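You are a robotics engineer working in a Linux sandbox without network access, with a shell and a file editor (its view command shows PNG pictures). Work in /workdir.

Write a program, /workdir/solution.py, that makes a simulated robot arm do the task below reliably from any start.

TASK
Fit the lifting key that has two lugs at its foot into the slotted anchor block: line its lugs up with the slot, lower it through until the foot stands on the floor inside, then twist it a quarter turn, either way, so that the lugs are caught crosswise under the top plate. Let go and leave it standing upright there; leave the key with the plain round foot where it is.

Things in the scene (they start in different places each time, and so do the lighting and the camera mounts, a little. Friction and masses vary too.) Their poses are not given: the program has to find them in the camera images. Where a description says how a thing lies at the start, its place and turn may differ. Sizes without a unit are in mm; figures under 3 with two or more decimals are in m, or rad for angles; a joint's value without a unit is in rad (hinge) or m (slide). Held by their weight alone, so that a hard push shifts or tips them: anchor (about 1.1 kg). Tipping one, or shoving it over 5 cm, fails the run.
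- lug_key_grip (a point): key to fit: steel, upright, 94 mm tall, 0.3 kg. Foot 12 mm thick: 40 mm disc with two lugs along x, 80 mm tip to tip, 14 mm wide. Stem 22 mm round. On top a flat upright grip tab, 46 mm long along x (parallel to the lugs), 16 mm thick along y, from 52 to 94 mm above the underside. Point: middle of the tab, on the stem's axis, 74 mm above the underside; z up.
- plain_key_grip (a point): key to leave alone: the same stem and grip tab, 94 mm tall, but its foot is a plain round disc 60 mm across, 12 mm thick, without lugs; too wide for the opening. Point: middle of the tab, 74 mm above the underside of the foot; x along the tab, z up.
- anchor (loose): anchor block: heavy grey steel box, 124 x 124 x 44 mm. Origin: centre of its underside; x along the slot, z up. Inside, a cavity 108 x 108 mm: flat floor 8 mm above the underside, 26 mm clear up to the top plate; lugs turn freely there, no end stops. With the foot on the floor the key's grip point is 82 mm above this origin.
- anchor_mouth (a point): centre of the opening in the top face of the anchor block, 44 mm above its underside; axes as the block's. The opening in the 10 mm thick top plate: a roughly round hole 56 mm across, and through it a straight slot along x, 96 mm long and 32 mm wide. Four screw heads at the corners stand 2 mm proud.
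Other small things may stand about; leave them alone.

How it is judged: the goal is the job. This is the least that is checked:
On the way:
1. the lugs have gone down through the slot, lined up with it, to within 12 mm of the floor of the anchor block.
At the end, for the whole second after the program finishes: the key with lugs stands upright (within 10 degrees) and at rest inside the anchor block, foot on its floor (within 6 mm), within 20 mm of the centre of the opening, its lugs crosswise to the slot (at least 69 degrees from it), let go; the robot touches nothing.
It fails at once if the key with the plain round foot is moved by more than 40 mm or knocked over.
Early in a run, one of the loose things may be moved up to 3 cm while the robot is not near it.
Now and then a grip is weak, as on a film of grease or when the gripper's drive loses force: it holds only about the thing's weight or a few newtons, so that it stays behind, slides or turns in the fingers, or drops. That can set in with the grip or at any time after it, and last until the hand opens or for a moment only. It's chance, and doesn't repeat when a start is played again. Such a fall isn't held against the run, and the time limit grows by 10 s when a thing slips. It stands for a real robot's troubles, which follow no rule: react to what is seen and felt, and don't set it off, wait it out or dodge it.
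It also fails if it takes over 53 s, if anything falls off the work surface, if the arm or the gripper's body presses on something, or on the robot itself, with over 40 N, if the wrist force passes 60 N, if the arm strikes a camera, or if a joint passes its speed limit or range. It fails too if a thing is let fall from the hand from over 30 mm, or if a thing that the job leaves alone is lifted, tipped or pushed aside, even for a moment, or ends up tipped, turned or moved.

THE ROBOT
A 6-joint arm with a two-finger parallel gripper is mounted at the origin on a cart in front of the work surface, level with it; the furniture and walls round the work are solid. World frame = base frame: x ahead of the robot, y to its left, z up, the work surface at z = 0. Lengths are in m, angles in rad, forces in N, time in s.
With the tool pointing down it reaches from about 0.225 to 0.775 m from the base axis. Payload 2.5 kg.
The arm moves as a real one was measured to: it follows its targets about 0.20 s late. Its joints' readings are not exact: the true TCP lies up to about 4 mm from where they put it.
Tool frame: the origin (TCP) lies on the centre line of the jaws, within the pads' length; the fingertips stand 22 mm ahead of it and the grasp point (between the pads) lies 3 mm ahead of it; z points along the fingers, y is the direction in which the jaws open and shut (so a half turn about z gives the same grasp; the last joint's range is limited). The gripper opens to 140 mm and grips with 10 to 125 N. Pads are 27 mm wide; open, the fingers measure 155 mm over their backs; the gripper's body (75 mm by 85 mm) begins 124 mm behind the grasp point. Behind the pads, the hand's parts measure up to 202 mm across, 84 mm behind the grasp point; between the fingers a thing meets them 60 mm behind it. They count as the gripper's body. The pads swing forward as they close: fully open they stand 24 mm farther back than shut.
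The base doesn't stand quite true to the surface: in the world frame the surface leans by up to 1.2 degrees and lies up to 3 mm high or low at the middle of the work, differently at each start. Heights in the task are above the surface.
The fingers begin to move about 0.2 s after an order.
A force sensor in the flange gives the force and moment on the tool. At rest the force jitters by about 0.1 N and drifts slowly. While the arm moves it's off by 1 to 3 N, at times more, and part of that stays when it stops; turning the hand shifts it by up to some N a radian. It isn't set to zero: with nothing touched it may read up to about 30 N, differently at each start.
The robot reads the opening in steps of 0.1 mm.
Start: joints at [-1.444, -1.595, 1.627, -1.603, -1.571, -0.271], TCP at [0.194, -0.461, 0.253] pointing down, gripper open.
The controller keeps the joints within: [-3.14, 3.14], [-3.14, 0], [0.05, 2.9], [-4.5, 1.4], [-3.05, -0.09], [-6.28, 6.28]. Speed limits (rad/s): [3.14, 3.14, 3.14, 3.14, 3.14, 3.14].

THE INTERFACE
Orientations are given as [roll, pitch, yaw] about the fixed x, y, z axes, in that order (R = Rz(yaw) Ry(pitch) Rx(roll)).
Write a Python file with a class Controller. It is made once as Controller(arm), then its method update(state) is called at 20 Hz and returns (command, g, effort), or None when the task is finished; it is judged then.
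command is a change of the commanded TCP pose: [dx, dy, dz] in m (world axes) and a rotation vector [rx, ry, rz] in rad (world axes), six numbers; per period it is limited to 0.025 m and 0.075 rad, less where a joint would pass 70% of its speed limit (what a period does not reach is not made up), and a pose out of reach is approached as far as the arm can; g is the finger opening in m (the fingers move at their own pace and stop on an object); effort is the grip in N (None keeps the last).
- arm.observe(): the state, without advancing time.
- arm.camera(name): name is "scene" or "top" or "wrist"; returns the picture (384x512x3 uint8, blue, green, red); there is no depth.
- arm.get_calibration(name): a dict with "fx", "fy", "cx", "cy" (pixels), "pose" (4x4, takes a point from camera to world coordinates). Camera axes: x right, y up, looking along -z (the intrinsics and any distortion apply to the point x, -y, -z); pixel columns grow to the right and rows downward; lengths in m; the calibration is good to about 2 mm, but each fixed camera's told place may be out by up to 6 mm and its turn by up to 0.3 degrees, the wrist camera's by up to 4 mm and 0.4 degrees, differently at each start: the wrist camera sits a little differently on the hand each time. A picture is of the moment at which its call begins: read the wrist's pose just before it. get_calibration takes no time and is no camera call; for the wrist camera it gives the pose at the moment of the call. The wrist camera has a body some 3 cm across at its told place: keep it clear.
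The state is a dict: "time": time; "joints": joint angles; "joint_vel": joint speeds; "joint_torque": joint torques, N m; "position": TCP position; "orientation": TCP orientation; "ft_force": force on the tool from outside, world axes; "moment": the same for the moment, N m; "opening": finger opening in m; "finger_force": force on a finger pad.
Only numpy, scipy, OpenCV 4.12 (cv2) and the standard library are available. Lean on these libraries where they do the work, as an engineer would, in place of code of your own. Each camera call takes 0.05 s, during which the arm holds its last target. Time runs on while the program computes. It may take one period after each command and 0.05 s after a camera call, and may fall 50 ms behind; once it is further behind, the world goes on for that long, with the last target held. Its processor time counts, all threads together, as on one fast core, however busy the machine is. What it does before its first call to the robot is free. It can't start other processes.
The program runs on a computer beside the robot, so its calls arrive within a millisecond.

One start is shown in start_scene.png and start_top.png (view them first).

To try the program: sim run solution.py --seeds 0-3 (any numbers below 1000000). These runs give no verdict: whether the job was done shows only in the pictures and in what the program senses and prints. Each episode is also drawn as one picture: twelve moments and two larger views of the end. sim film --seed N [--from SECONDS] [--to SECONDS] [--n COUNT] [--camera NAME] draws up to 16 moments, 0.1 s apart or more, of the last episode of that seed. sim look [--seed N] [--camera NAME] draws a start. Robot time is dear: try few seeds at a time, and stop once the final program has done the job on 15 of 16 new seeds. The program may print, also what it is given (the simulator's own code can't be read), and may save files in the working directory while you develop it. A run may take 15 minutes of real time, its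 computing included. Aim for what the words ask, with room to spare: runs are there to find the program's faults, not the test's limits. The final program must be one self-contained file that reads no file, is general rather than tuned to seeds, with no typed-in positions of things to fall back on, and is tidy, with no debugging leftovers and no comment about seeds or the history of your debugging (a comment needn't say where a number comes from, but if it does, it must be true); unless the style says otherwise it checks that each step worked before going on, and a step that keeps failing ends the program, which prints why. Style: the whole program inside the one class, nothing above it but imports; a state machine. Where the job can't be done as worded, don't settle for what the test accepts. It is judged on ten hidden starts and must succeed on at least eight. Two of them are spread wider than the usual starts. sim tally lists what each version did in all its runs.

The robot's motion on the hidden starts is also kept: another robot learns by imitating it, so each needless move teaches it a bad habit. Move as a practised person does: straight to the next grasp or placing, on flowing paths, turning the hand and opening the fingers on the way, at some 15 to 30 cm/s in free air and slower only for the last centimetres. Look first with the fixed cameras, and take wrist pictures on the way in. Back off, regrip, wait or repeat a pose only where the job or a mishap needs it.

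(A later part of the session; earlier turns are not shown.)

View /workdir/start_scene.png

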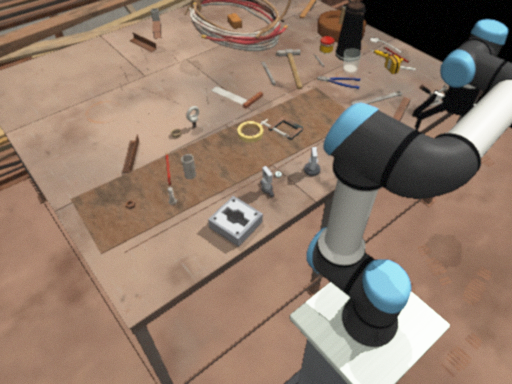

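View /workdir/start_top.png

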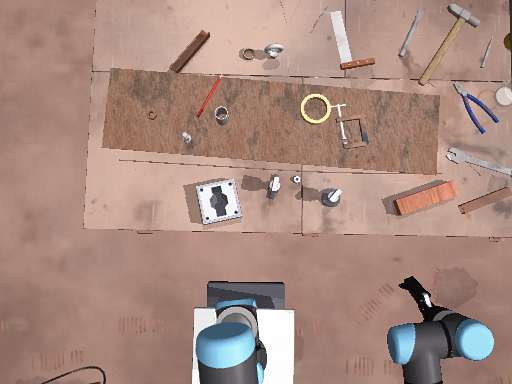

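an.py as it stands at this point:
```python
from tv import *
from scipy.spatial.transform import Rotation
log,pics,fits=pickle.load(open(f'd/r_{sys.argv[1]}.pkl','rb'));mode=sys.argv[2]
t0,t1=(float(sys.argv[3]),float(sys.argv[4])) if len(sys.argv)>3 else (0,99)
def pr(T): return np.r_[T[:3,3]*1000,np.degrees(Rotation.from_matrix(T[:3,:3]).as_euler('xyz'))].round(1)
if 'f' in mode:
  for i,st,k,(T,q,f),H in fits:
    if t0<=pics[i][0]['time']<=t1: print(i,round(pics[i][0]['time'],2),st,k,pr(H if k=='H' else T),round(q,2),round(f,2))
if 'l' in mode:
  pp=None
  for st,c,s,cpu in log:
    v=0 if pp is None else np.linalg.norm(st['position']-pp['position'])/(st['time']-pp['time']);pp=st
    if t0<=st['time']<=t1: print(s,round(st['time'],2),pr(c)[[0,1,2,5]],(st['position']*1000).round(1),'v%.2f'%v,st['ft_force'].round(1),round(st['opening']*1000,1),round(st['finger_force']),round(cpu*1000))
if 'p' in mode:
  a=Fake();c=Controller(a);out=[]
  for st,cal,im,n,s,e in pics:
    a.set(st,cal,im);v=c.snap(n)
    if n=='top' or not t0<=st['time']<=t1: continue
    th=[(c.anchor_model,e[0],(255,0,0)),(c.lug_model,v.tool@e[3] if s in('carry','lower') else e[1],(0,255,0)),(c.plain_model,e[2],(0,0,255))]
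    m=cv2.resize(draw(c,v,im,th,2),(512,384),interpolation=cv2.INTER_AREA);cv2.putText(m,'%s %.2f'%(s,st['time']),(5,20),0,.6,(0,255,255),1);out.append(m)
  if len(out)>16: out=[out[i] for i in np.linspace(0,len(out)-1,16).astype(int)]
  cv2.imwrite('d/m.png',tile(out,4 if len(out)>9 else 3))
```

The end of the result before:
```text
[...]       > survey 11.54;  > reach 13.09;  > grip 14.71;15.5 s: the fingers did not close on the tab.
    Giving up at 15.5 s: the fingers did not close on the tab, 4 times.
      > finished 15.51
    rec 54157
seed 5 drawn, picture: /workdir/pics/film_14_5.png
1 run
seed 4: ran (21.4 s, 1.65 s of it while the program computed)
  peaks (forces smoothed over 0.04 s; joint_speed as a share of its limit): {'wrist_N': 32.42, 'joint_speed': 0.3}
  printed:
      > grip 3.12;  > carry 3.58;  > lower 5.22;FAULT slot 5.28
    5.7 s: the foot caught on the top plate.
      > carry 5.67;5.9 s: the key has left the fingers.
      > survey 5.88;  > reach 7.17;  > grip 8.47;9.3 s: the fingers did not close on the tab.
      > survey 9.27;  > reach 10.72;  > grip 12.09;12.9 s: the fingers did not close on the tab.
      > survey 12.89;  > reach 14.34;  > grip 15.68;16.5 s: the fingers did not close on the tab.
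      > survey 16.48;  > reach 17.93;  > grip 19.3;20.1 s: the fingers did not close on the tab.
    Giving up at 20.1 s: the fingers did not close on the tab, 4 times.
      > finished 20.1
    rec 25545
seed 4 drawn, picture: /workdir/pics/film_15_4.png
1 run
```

```bash
cd /workdir; python3 an.py 62028 lf 2.5 4.0; python3 an.py 25545 lf 5.2 6.2;python3 an.py 25545 lf 8.2 9.3; python3 an.py 29915 f 3 12.5 | cut -c1-100; python3 an.py 29915 p 3 16; cp d/m.png d/m2.png; python3 an.py 62028 p 2 7
```

View /workdir/d/m2.png

```text
5 2.77 reach K [ 492.6 -106.1  -11.3    0.6    0.1    8.4] 0.81 0.99
reach 2.58 [ 492.9 -106.3  106.5    8.3] [ 479.5 -110.7  130.9] v0.12 [  2.  -17.3  -2.5] 50.0 0 0
reach 2.62 [ 493.2 -106.3   98.8    8.3] [ 483.2 -109.4  128.6] v0.09 [  1.5 -16.3  -0.9] 50.0 0 0
reach 2.67 [ 493.4 -106.3   92.1    8.3] [ 486.4 -108.5  124.2] v0.11 [  1.8 -16.5  -0.8] 50.0 0 0
reach 2.73 [ 493.5 -106.2   86.5    8.3] [ 488.8 -107.8  118.3] v0.13 [  1.3 -16.3  -1.8] 50.0 0 0
reach 2.77 [ 492.6 -106.2   79.6    8.4] [ 490.5 -107.2  111.7] v0.14 [  2.2 -17.1  -2.3] 50.0 0 31
reach 2.88 [ 492.6 -106.2   76.5    8.4] [ 492.2 -106.6   98.8] v0.13 [  0.9 -16.8  -3.2] 50.0 0 2
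reach 2.92 [ 492.6 -106.1   74.3    8.4] [ 492.6 -106.5   93.8] v0.10 [  2.6 -17.2  -2.1] 50.0 0 0
reach 2.98 [ 492.6 -106.1   72.9    8.4] [ 492.8 -106.4   89. ] v0.10 [  2.2 -17.4  -2.5] 50.0 0 1
reach 3.02 [ 492.6 -106.1   71.9    8.4] [ 492.7 -106.3   84.7] v0.09 [  1.4 -17.   -2.8] 50.0 0 3
grip 3.08 [ 492.6 -106.1   71.9    8.4] [ 492.7 -106.2   81.1] v0.07 [  0.8 -16.2  -3.5] 50.0 0 0
grip 3.12 [ 492.6 -106.1   71.9    8.4] [ 492.6 -106.2   78.1] v0.06 [  1.2 -17.4  -2.5] 50.0 0 0
grip 3.17 [ 492.6 -106.1   71.9    8.4] [ 492.6 -106.2   75.9] v0.04 [  1.3 -17.7  -2.3] 50.0 0 0
grip 3.23 [ 492.6 -106.1   71.9    8.4] [ 492.5 -106.1   74.5] v0.03 [  1.5 -17.1  -2.2] 50.0 0 0
grip 3.27 [ 492.6 -106.1   71.9    8.4] [ 492.6 -106.1   73.5] v0.02 [  0.6 -16.7  -2.4] 50.0 0 0
grip 3.33 [ 492.6 -106.1   71.9    8.4] [ 492.5 -106.1   72.9] v0.01 [  0.8 -17.   -2.2] 40.1 0 0
grip 3.38 [ 492.6 -106.1   71.9    8.4] [ 492.5 -106.1   72.5] v0.01 [  0.9 -16.9  -2.6] 27.7 0 0
grip 3.42 [ 492.6 -106.1   71.9    8.4] [ 492.9 -106.3   72.7] v0.01 [ -0.4 -12.8   4.6] 19.2 21 0
grip 3.48 [ 492.6 -106.1   71.9    8.4] [ 492.9 -106.3   72.7] v0.00 [ -0.6 -16.    6.8] 19.2 21 0
grip 3.52 [ 492.6 -106.1   71.9    8.4] [ 493.  -106.3   72.7] v0.00 [ -0.9 -15.6   7.6] 19.2 22 0
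grip 3.58 [ 492.6 -106.1   71.9    8.4] [ 492.9 -106.3   72.6] v0.00 [ -1.1 -15.7   8.2] 19.2 22 0
grip 3.62 [ 492.6 -106.1   71.9    8.4] [ 493.  -106.3   72.7] v0.00 [ -1.5 -15.7   8.6] 19.2 22 0
grip 3.67 [ 492.6 -106.1   71.9    8.4] [ 493.  -106.3   72.7] v0.00 [ -1.6 -15.5   8.8] 19.2 22 0
grip 3.73 [ 492.6 -106.1   71.9    8.4] [ 493.  -106.3   72.7] v0.00 [ -1.3 -15.6   9. ] 19.2 22 0
grip 3.77 [ 492.6 -106.1   71.9    8.4] [ 492.9 -106.3   72.7] v0.00 [ -1.6 -15.7   8.8] 19.2 22 0
grip 3.83 [ 492.6 -106.1   71.9    8.4] [ 493.  -106.3   72.6] v0.00 [ -1.6 -15.6   8.8] 19.2 22 0
survey 3.88 [ 492.6 -106.1   71.9    8.4] [ 492.9 -106.3   72.6] v0.00 [ -1.5 -15.7   9. ] 19.2 22 0
survey 3.92 [ 492.6 -106.1   71.9    8.4] [ 492.9 -106.3   72.6] v0.00 [ -1.7 -15.6   8.9] 19.2 22 0
survey 3.98 [ 492.6 -106.1   71.9    8.4] [ 492.9 -106.3   72.6] v0.00 [ -1.6 -15.6   9. ] 19.2 22 0
carry 5.22 [548.3 189.  139.    1. ] [543.5 173.2 145.5] v0.13 [-9.9 -1.8 -7.2] 15.5 56 4
lower 5.28 [548.6 189.7 135.7   1. ] [544.7 177.3 143.9] v0.09 [-10.6  -2.7  -5.8] 15.5 56 1
lower 5.33 [548.7 189.9 133.2   1. ] [545.7 180.9 142.4] v0.08 [-10.8  -2.1  -6.4] 15.5 56 1
lower 5.38 [548.7 190.  130.7   1. ] [546.6 183.7 140.9] v0.07 [-11.2  -1.5  -5.7] 15.5 56 2
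lower 5.42 [548.7 190.1 128.2   1. ] [547.3 185.8 139.2] v0.06 [-10.8  -2.1  -6. ] 15.5 56 1
lower 5.47 [548.7 190.1 125.7   1. ] [547.8 187.3 137. ] v0.05 [-10.1  -2.6  -6.6] 15.5 56 0
lower 5.53 [548.7 190.1 123.2   1. ] [548.1 188.3 134.9] v0.05 [-10.7  -2.5  -4.6] 17.5 0 2
lower 5.58 [548.7 190.1 120.7   1. ] [548.4 189.  132.6] v0.05 [-10.2  -2.2  -4.2] 17.5 0 0
lower 5.62 [548.7 190.1 118.2   1. ] [548.6 189.5 130.3] v0.05 [-10.5  -2.6  -4.2] 17.5 0 0
lower 5.67 [548.7 190.1 128.3   1. ] [548.6 189.7 127.8] v0.05 [-11.3  -2.4  -1.1] 17.5 1 2
carry 5.72 [548.7 190.1 131.3   1. ] [549.8 190.  126.7] v0.03 [-11.2  -1.4  30.2] 10.5 26 0
carry 5.78 [548.7 190.1 136.4   1. ] [550.6 190.3 126.8] v0.02 [-12.9  -0.8  29.7] 10.5 26 2
carry 5.83 [548.7 190.1 140.4   1. ] [550.1 190.3 127.3] v0.01 [-10.9  -2.3  10.2] 10.4 18 0
carry 5.88 [548.7 190.1 140.4   1. ] [549.4 190.1 128.4] v0.03 [-11.   -2.8  -0.5] 3.2 17 0
survey 5.92 [548.7 190.1 140.4   1. ] [548.8 190.1 130.6] v0.04 [-11.2  -2.7  -5.4] 0.1 0 1
survey 5.97 [548.7 190.1 140.4   1. ] [548.8 190.1 133.4] v0.06 [-9.8 -2.9 -4.3] 0.0 0 0
survey 6.03 [548.7 190.1 140.4   1. ] [548.8 190.1 135.8] v0.05 [-10.4  -2.3  -4.3] 0.0 0 0
survey 6.08 [548.7 190.1 140.4   1. ] [548.9 190.1 137.6] v0.03 [-10.3  -2.6  -4.4] 0.0 0 0
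survey 6.12 [548.7 190.1 140.4   1. ] [548.8 190.1 138.7] v0.02 [-10.7  -2.7  -4.8] 0.0 0 2
survey 6.17 [548.7 190.1 140.4   1. ] [548.8 190.1 139.4] v0.01 [-10.4  -2.3  -4.9] 10.0 0 0
reach 8.22 [541.1 194.5  88.    1.7] [538.7 194.2 122.2] v0.17 [-10.6  -2.4  -4.2] 50.0 0 0
reach 8.27 [541.1 194.5  84.    1.7] [539.6 194.3 114.2] v0.16 [-10.2  -2.1  -3.9] 50.0 0 2
reach 8.32 [541.1 194.5  81.1   1.7] [540.2 194.4 106.8] v0.15 [-9.9 -1.5 -4.6] 50.0 0 1
reach 8.37 [541.1 194.5  79.    1.7] [540.5 194.4 100.2] v0.13 [-10.9  -1.8  -4.6] 50.0 0 2
reach 8.42 [541.2 194.5  77.6   1.7] [540.8 194.4  94.5] v0.11 [-11.6  -2.4  -4.7] 50.0 0 0
reach 8.47 [541.2 194.5  76.8   1.7] [540.9 194.5  89.8] v0.09 [-11.2  -1.8  -4.2] 50.0 0 0
grip 8.52 [541.2 194.5  76.8   1.7] [541.  194.5  85.9] v0.08 [-11.3  -2.5  -4.7] 50.0 0 0
grip 8.57 [541.2 194.5  76.8   1.7] [541.  194.5  82.9] v0.06 [-11.1  -2.5  -4.9] 50.0 0 0
grip 8.62 [541.2 194.5  76.8   1.7] [541.1 194.5  80.8] v0.04 [-10.2  -2.8  -4.2] 50.0 0 0
grip 8.67 [541.2 194.5  76.8   1.7] [541.1 194.5  79.3] v0.03 [-10.1  -2.5  -4.3] 50.0 0 0
grip 8.72 [541.2 194.5  76.8   1.7] [541.1 194.5  78.3] v0.02 [-10.7  -2.1  -4.3] 50.0 0 0
grip 8.77 [541.2 194.5  76.8   1.7] [541.1 194.5  77.7] v0.01 [-10.5  -2.3  -4.3] 40.1 0 0
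grip 8.82 [541.2 194.5  76.8   1.7] [541.3 194.5  77.5] v0.00 [-10.9  -3.3   2.1] 31.9 18 0
grip 8.87 [541.2 194.5  76.8   1.7] [541.3 194.5  77.5] v0.00 [-12.6  -3.1   3.6] 31.9 18 0
grip 8.92 [541.2 194.5  76.8   1.7] [541.4 194.6  77.5] v0.00 [-12.7  -3.    4.4] 31.9 18 1
grip 8.97 [541.2 194.5  76.8   1.7] [541.4 194.5  77.5] v0.00 [-12.6  -3.3   4.9] 31.9 18 0
grip 9.02 [541.2 194.5  76.8   1.7] [541.5 194.6  77.5] v0.00 [-12.9  -3.2   5.1] 31.9 18 0
grip 9.07 [541.2 194.5  76.8   1.7] [541.5 194.5  77.5] v0.00 [-12.9  -3.2   5.2] 31.9 18 1
grip 9.12 [541.2 194.5  76.8   1.7] [541.5 194.6  77.5] v0.00 [-12.9  -3.4   5.5] 31.9 18 0
grip 9.17 [541.2 194.5  76.8   1.7] [541.5 194.6  77.5] v0.00 [-13.   -3.2   5.7] 31.9 18 0
grip 9.22 [541.2 194.5  76.8   1.7] [541.5 194.6  77.5] v0.00 [-12.8  -3.1   5.6] 31.9 18 0
grip 9.27 [541.2 194.5  76.8   1.7] [541.5 194.6  77.5] v0.00 [-13.   -3.1   5.6] 31.9 18 0
7 3.78 carry H [  -0.8   -0.6   97.5  179.1   -1.2 -180. ] 0.52 0.56
7 3.78 carry P [462.4 -71.8   0.2   0.   -0.   -1.1] 1.0 0.05
8 4.08 carry H [  3.6   4.4 108.4 179.    2.  179.4] 0.29 0.21
8 4.08 carry P [460.4 -71.3  -1.5  -0.   -0.1   1. ] 0.8 0.09
9 4.38 carry H [  -0.1    0.    83.2  178.8   -0.2 -180. ] 0.0 0.0
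9 4.38 carry P [460.4 -69.1  -6.5   0.2  -0.1  -5.8] 0.74 0.3
10 4.68 carry H [ -0.5  -1.   83.  178.9  -0.6 180. ] 0.08 0.0
10 4.68 carry P [460.8 -71.2  -3.6   0.    0.   -0.7] 0.82 0.39
10 4.68 carry A [504.1  61.6  -4.3  -0.5  -0.4   4.8] 0.99 0.96
11 4.98 carry H [  -1.1    3.4   73.3  178.8    3.4 -179.9] 0.18 0.06
11 4.98 carry P [480.6 -51.5  -0.    0.   -0.    1. ] 0.0 0.0
11 4.98 carry A [504.   60.5  -4.3  -0.5  -0.7   4.6] 1.0 1.0
12 5.28 carry H [   1.4   -5.1  102.8  178.7   -9.4 -179.7] 0.23 0.09
12 5.28 carry P [458.9 -73.8  -9.4   0.1  -0.5  -2.2] 0.87 0.77
12 5.28 carry A [504.4  59.6  -3.4  -0.5  -0.9   4.6] 0.96 0.76
13 9.13 twist A [505.7  60.3  -2.9  -0.5  -0.9   4.5] 0.81 0.69
14 10.68 survey A [506.2  59.4  -3.4  -0.4  -0.8   4.4] 1.0 1.0
14 10.68 survey K [772.1  85.9  -4.6   0.    0.  165. ] 0.0 0.0
14 10.68 survey K [806.8 147.6  17.7  93.   17.2 -29.1] 0.0 0.0
14 10.68 survey K [806.8 147.6  17.7  93.  -17.2 -30.9] 0.0 0.0
14 10.68 survey K [508.4  46.2   1.5  -0.    0.   -2.1] 0.51 0.0
14 10.68 survey K [515.9  61.9   6.   -0.   -0.  166.3] 0.38 0.0
14 10.68 survey K [493.6  19.   43.8  -1.6   5.3  74.6] 0.5 0.0
14 10.68 survey K [513.4  36.2  39.5  -3.8  -0.7  -4.9] 0.47 0.0
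14 10.68 survey K [475.4  46.9  66.2  90.2   8.5  89.4] 0.3 0.0
14 10.68 survey K [522.3  55.8  60.6  93.5   5.   -3.2] 0.3 0.0
15 11.92 survey A [506.4  59.4  -3.5  -0.4  -0.8   4.5] 1.0 1.0
15 11.92 survey K [773.8  86.   -0.6  -0.   -0.  155.3] 0.19 0.12
15 11.92 survey K [841.3 104.1  16.5  98.8  39.4 -67.3] 0.32 0.11
15 11.92 survey K [848.9 104.5  18.8  93.5  -2.3 -74.4] 0.38 0.1
15 11.92 survey K [769.7  84.5  -2.4   0.1  -0.1  45.5] 0.28 0.23
15 11.92 survey K [714.   80.1  15.   94.5  38.6  99.1] 0.19 0.18
15 11.92 survey K [713.7  80.1  15.4  95.4  -6.9  96.3] 0.16 0.16
15 11.92 survey K [508.6  53.3   3.4  -0.2   0.1   0.2] 0.48 0.0
15 11.92 survey K [519.7  52.5   4.8   0.2   0.  169. ] 0.36 0.0
15 11.92 survey K [510.3  47.8  35.9  -2.7   1.2  -3.7] 0.53 0.0
15 11.92 survey K [470.6  33.6  40.7   4.7   3.1  79.5] 0.63 0.0
15 11.92 survey K [482.6  49.1  58.5  92.9   6.9 -92.2] 0.25 0.0
15 11.92 survey K [525.5  64.   62.4  94.2   0.4  -4.4] 0.29 0.0
```

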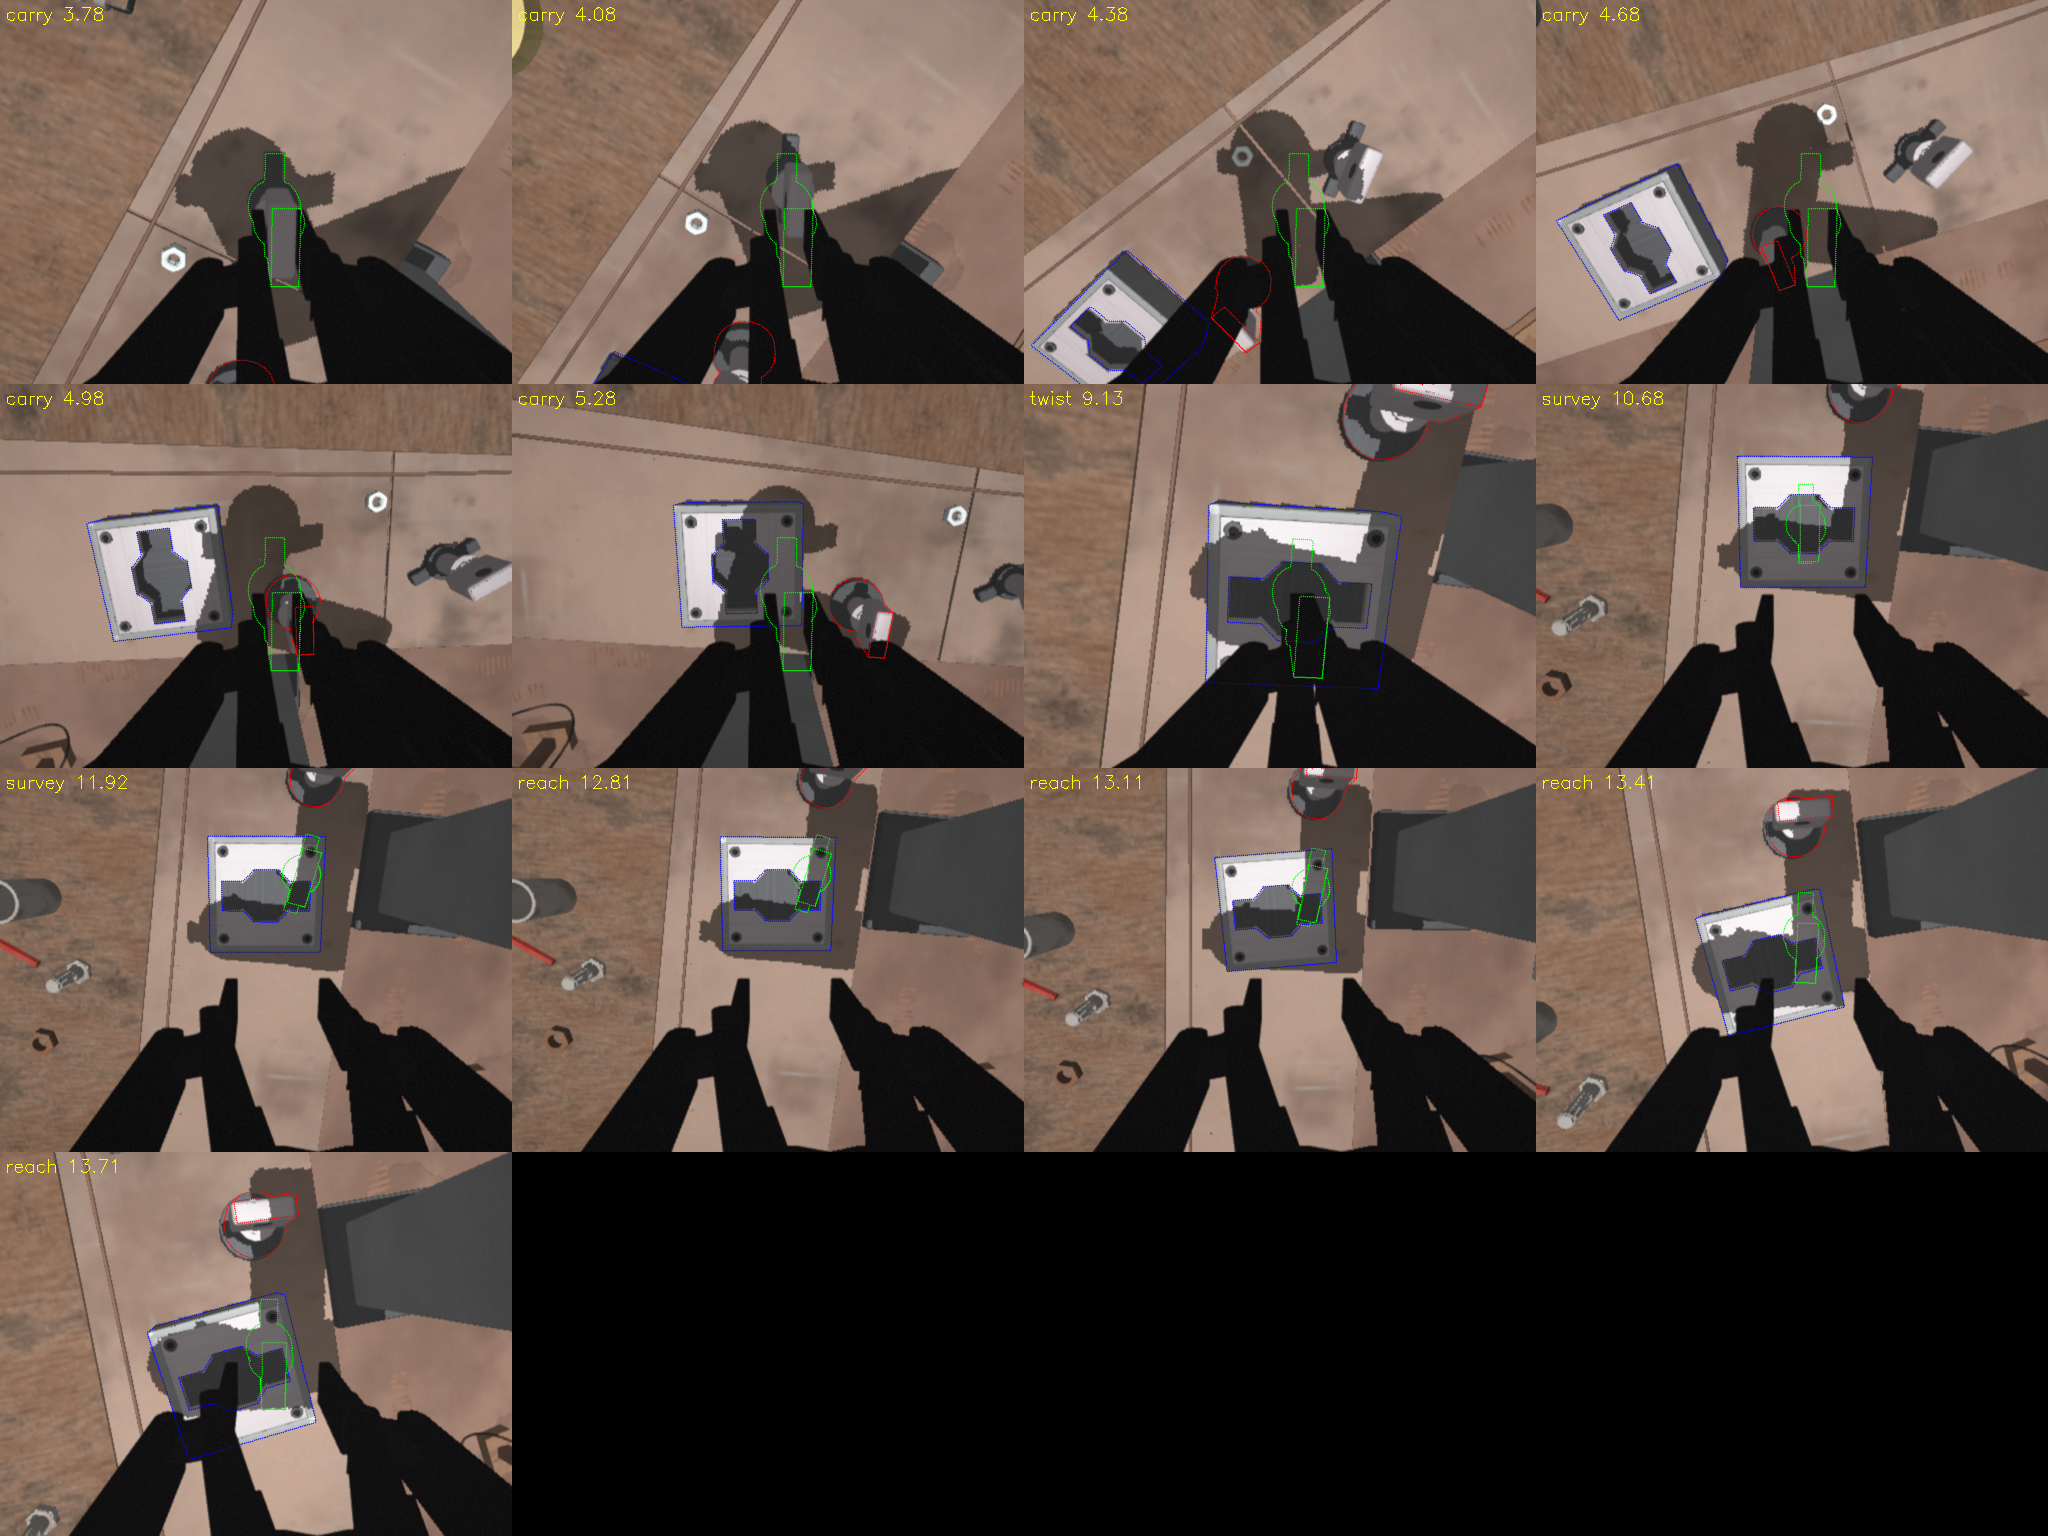

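```bash
cd /workdir; python3 an.py 25545 l 3.25 4.0; for i in 25545 2197671 2197672 2197981 2198006; do python3 an.py $i f | grep -E " H |reach K" | tail -10; echo; done
```

```text
grip 3.27 [487.2 -44.1  78.5  11.7] [487.2 -44.2  82.6] v0.05 [-9.4 -2.1 -4. ] 50.0 0 0
grip 3.33 [487.2 -44.1  78.5  11.7] [487.2 -44.2  81.1] v0.03 [-9.3 -2.4 -3.4] 50.0 0 0
grip 3.38 [487.2 -44.1  78.5  11.7] [487.2 -44.1  80.1] v0.02 [-9.3 -1.8 -3.9] 50.0 0 0
grip 3.42 [487.2 -44.1  78.5  11.7] [487.2 -44.2  79.5] v0.01 [-8.9 -2.6 -4.2] 40.1 0 0
grip 3.48 [487.2 -44.1  78.5  11.7] [487.2 -44.1  79.1] v0.01 [-9.4 -2.3 -4.1] 27.7 0 0
grip 3.52 [487.2 -44.1  78.5  11.7] [487.2 -44.1  79. ] v0.00 [-10.8  -1.4   1.4] 18.7 17 1
grip 3.58 [487.2 -44.1  78.5  11.7] [487.3 -44.1  79. ] v0.00 [-11.1  -1.5   1.8] 18.7 17 1
carry 3.62 [487.2 -44.1  81.5  11.7] [487.4 -44.2  79. ] v0.00 [-11.2  -1.3   2.2] 18.7 18 4
carry 3.67 [487.2 -44.1  87.   11.7] [487.4 -44.2  79. ] v0.00 [-11.1  -1.2   2.4] 18.7 18 3
carry 3.73 [487.2 -44.1  92.5  11.7] [487.3 -44.2  79.1] v0.00 [-11.9  -4.2  14.3] 17.5 21 0
carry 3.77 [487.2 -44.1  98.   11.7] [487.3 -44.2  80.3] v0.02 [-10.2  -1.5  -6.8] 15.5 56 0
carry 3.83 [487.2 -44.1 103.5  11.7] [487.  -44.   82.3] v0.04 [-10.1  -2.2  -7. ] 15.5 56 0
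carry 3.88 [487.2 -44.1 109.   11.7] [486.9 -44.   85.6] v0.07 [-10.2  -1.6  -7.9] 15.5 56 1
carry 3.92 [489.8 -32.7 122.8   8.3] [487.  -44.   89.7] v0.08 [-10.1  -2.3  -7.2] 15.5 56 25
1 1.73 reach K [489.4 -39.7  -9.7   0.2   0.8  12.4] 0.83 0.46
2 2.02 reach K [488.7 -40.8 -10.6  -0.    0.8  12. ] 0.76 0.97
3 2.33 reach K [488.1 -42.6  -7.3  -0.1   0.9  11.5] 0.77 0.98
4 2.62 reach K [487.7 -44.   -4.4  -0.4   1.2  12. ] 0.82 0.99
5 2.92 reach K [487.2 -44.1  -4.5  -0.3   1.4  11.7] 0.76 0.98
6 3.92 carry H [ -0.2  -0.2  85.8 179.4  -1.1  -0.2] 0.89 0.55
7 4.22 carry H [ -0.2  -0.3  85.9 179.5  -1.1  -0.2] 0.89 0.55
8 4.53 carry H [ -0.4  -0.2  87.2 179.5  -0.9  -0.2] 0.88 0.55
9 4.83 carry H [ -0.1  -0.3  86.7 179.5  -0.8  -0.2] 0.89 0.54
10 5.12 carry H [  1.2  -0.3  85.6 179.5  -0.3  -0. ] 0.86 0.09

6 2.39 reach K [ 466.3 -365.3    6.4    0.8    0.   149.5] 0.76 0.98
7 3.24 carry H [  -0.3    0.5   85.8 -179.1   -0.6  179.8] 0.9 0.55
8 3.54 carry H [  -0.5    0.4   86.1 -179.2   -0.4  179.7] 0.93 0.55
9 3.84 carry H [  -0.5    0.4   86.2 -179.1   -0.4  179.9] 0.96 0.53
10 4.14 carry H [  -0.7    0.4   86.9 -179.2   -0.5  179.9] 0.97 0.5
11 4.44 carry H [  -0.5    0.4   86.4 -179.2   -0.5  179.9] 0.97 0.5
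12 4.74 carry H [  -0.6    0.3   86.3 -179.2   -0.4  179.7] 0.95 0.38
13 5.04 carry H [  -0.2    0.1   85.1 -179.2   -0.4  180. ] 0.98 0.5
14 5.34 carry H [   0.     0.3   85.  -179.1   -0.6  179.9] 0.92 0.26
15 5.64 carry H [  -0.5    0.3   85.2 -179.1   -0.3  179.9] 0.89 0.06

3 2.33 reach K [448.7 -56.2  -7.9   1.5   0.  143.3] 0.77 0.94
4 2.62 reach K [448.6 -58.2  -2.    1.4  -0.3 144.4] 0.8 0.95
5 2.92 reach K [448.9 -57.7  -0.3   1.1  -0.6 143.1] 0.78 0.91
6 3.23 reach K [449.1 -57.5   0.5   1.   -0.7 142.9] 0.85 0.88
7 4.08 carry H [  -0.1    0.7   85.2 -178.8    0.3  179.7] 0.97 0.48
8 4.38 carry H [  -0.     0.7   85.2 -178.8    0.2  179.7] 0.98 0.47
9 4.67 carry H [  -0.3    0.8   86.1 -178.8    0.3  179.7] 0.97 0.48
10 4.97 carry H [  -0.4    0.8   86.3 -178.8    0.3  179.7] 0.92 0.56
11 5.28 carry H [  -0.4    0.8   86.4 -178.8    0.3  179.7] 0.91 0.53
12 5.58 carry H [  -0.1    0.7   85.  -178.8    0.4 -179.6] 0.92 0.24

4 2.29 reach K [ 540.  -261.9   -7.9   -1.     0.2  151.4] 0.79 0.99
5 2.59 reach K [ 539.4 -261.8   -8.9   -1.     0.1  151.5] 0.81 0.97
6 3.64 carry H [  -0.7   -4.    85.9  179.1   -0.7 -179.7] 0.72 0.52
7 3.94 carry H [  -0.5   -4.1   84.9  179.1   -0.5 -179.7] 0.75 0.5
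8 4.24 carry H [  -0.4   -4.3   85.   179.2   -0.4 -179.4] 0.78 0.53
9 4.54 carry H [  -0.4   -4.5   85.2  179.1   -0.5 -179. ] 0.7 0.46
10 4.84 carry H [  -0.9   -4.3   86.   179.1   -0.3 -178.9] 0.75 0.37
11 5.14 carry H [  -0.8   -4.3   86.2  179.1   -0.5 -179.3] 0.75 0.52
12 5.44 carry H [  -0.9   -4.2   86.9  179.2   -0.6 -179.3] 0.74 0.54
13 5.74 carry H [   0.3   -4.7   85.4  178.9   -0.9 -178.9] 0.69 0.11

4 2.16 reach K [ 548.7 -416.1   -2.3    0.1    0.7   49.1] 0.78 0.95
5 2.46 reach K [ 548.2 -416.1   -0.8    0.2    0.7   49.3] 0.8 0.98
6 3.46 carry H [  -0.4   -2.8   84.4 -179.4   -1.1  179.9] 0.89 0.56
7 3.76 carry H [  -0.7   -2.9   84.9 -179.4   -1.1  179.8] 0.91 0.56
8 4.06 carry H [  -1.    -2.8   85.7 -179.4   -1.1  179.8] 0.91 0.56
9 4.36 carry H [  -1.1   -2.7   87.8 -179.4   -1.9  179.8] 0.9 0.55
10 4.66 carry H [  -1.    -2.8   86.7 -179.4   -1.6  179.8] 0.92 0.56
11 4.96 carry H [  -1.    -3.    86.2 -179.4   -1.4  179.3] 0.89 0.32
12 5.26 carry H [  -0.9   -2.8   86.8 -179.4   -1.7  179.8] 0.91 0.46
13 5.56 carry H [  -0.9   -3.3   86.8 -179.6   -1.6  179.5] 0.85 0.09
```

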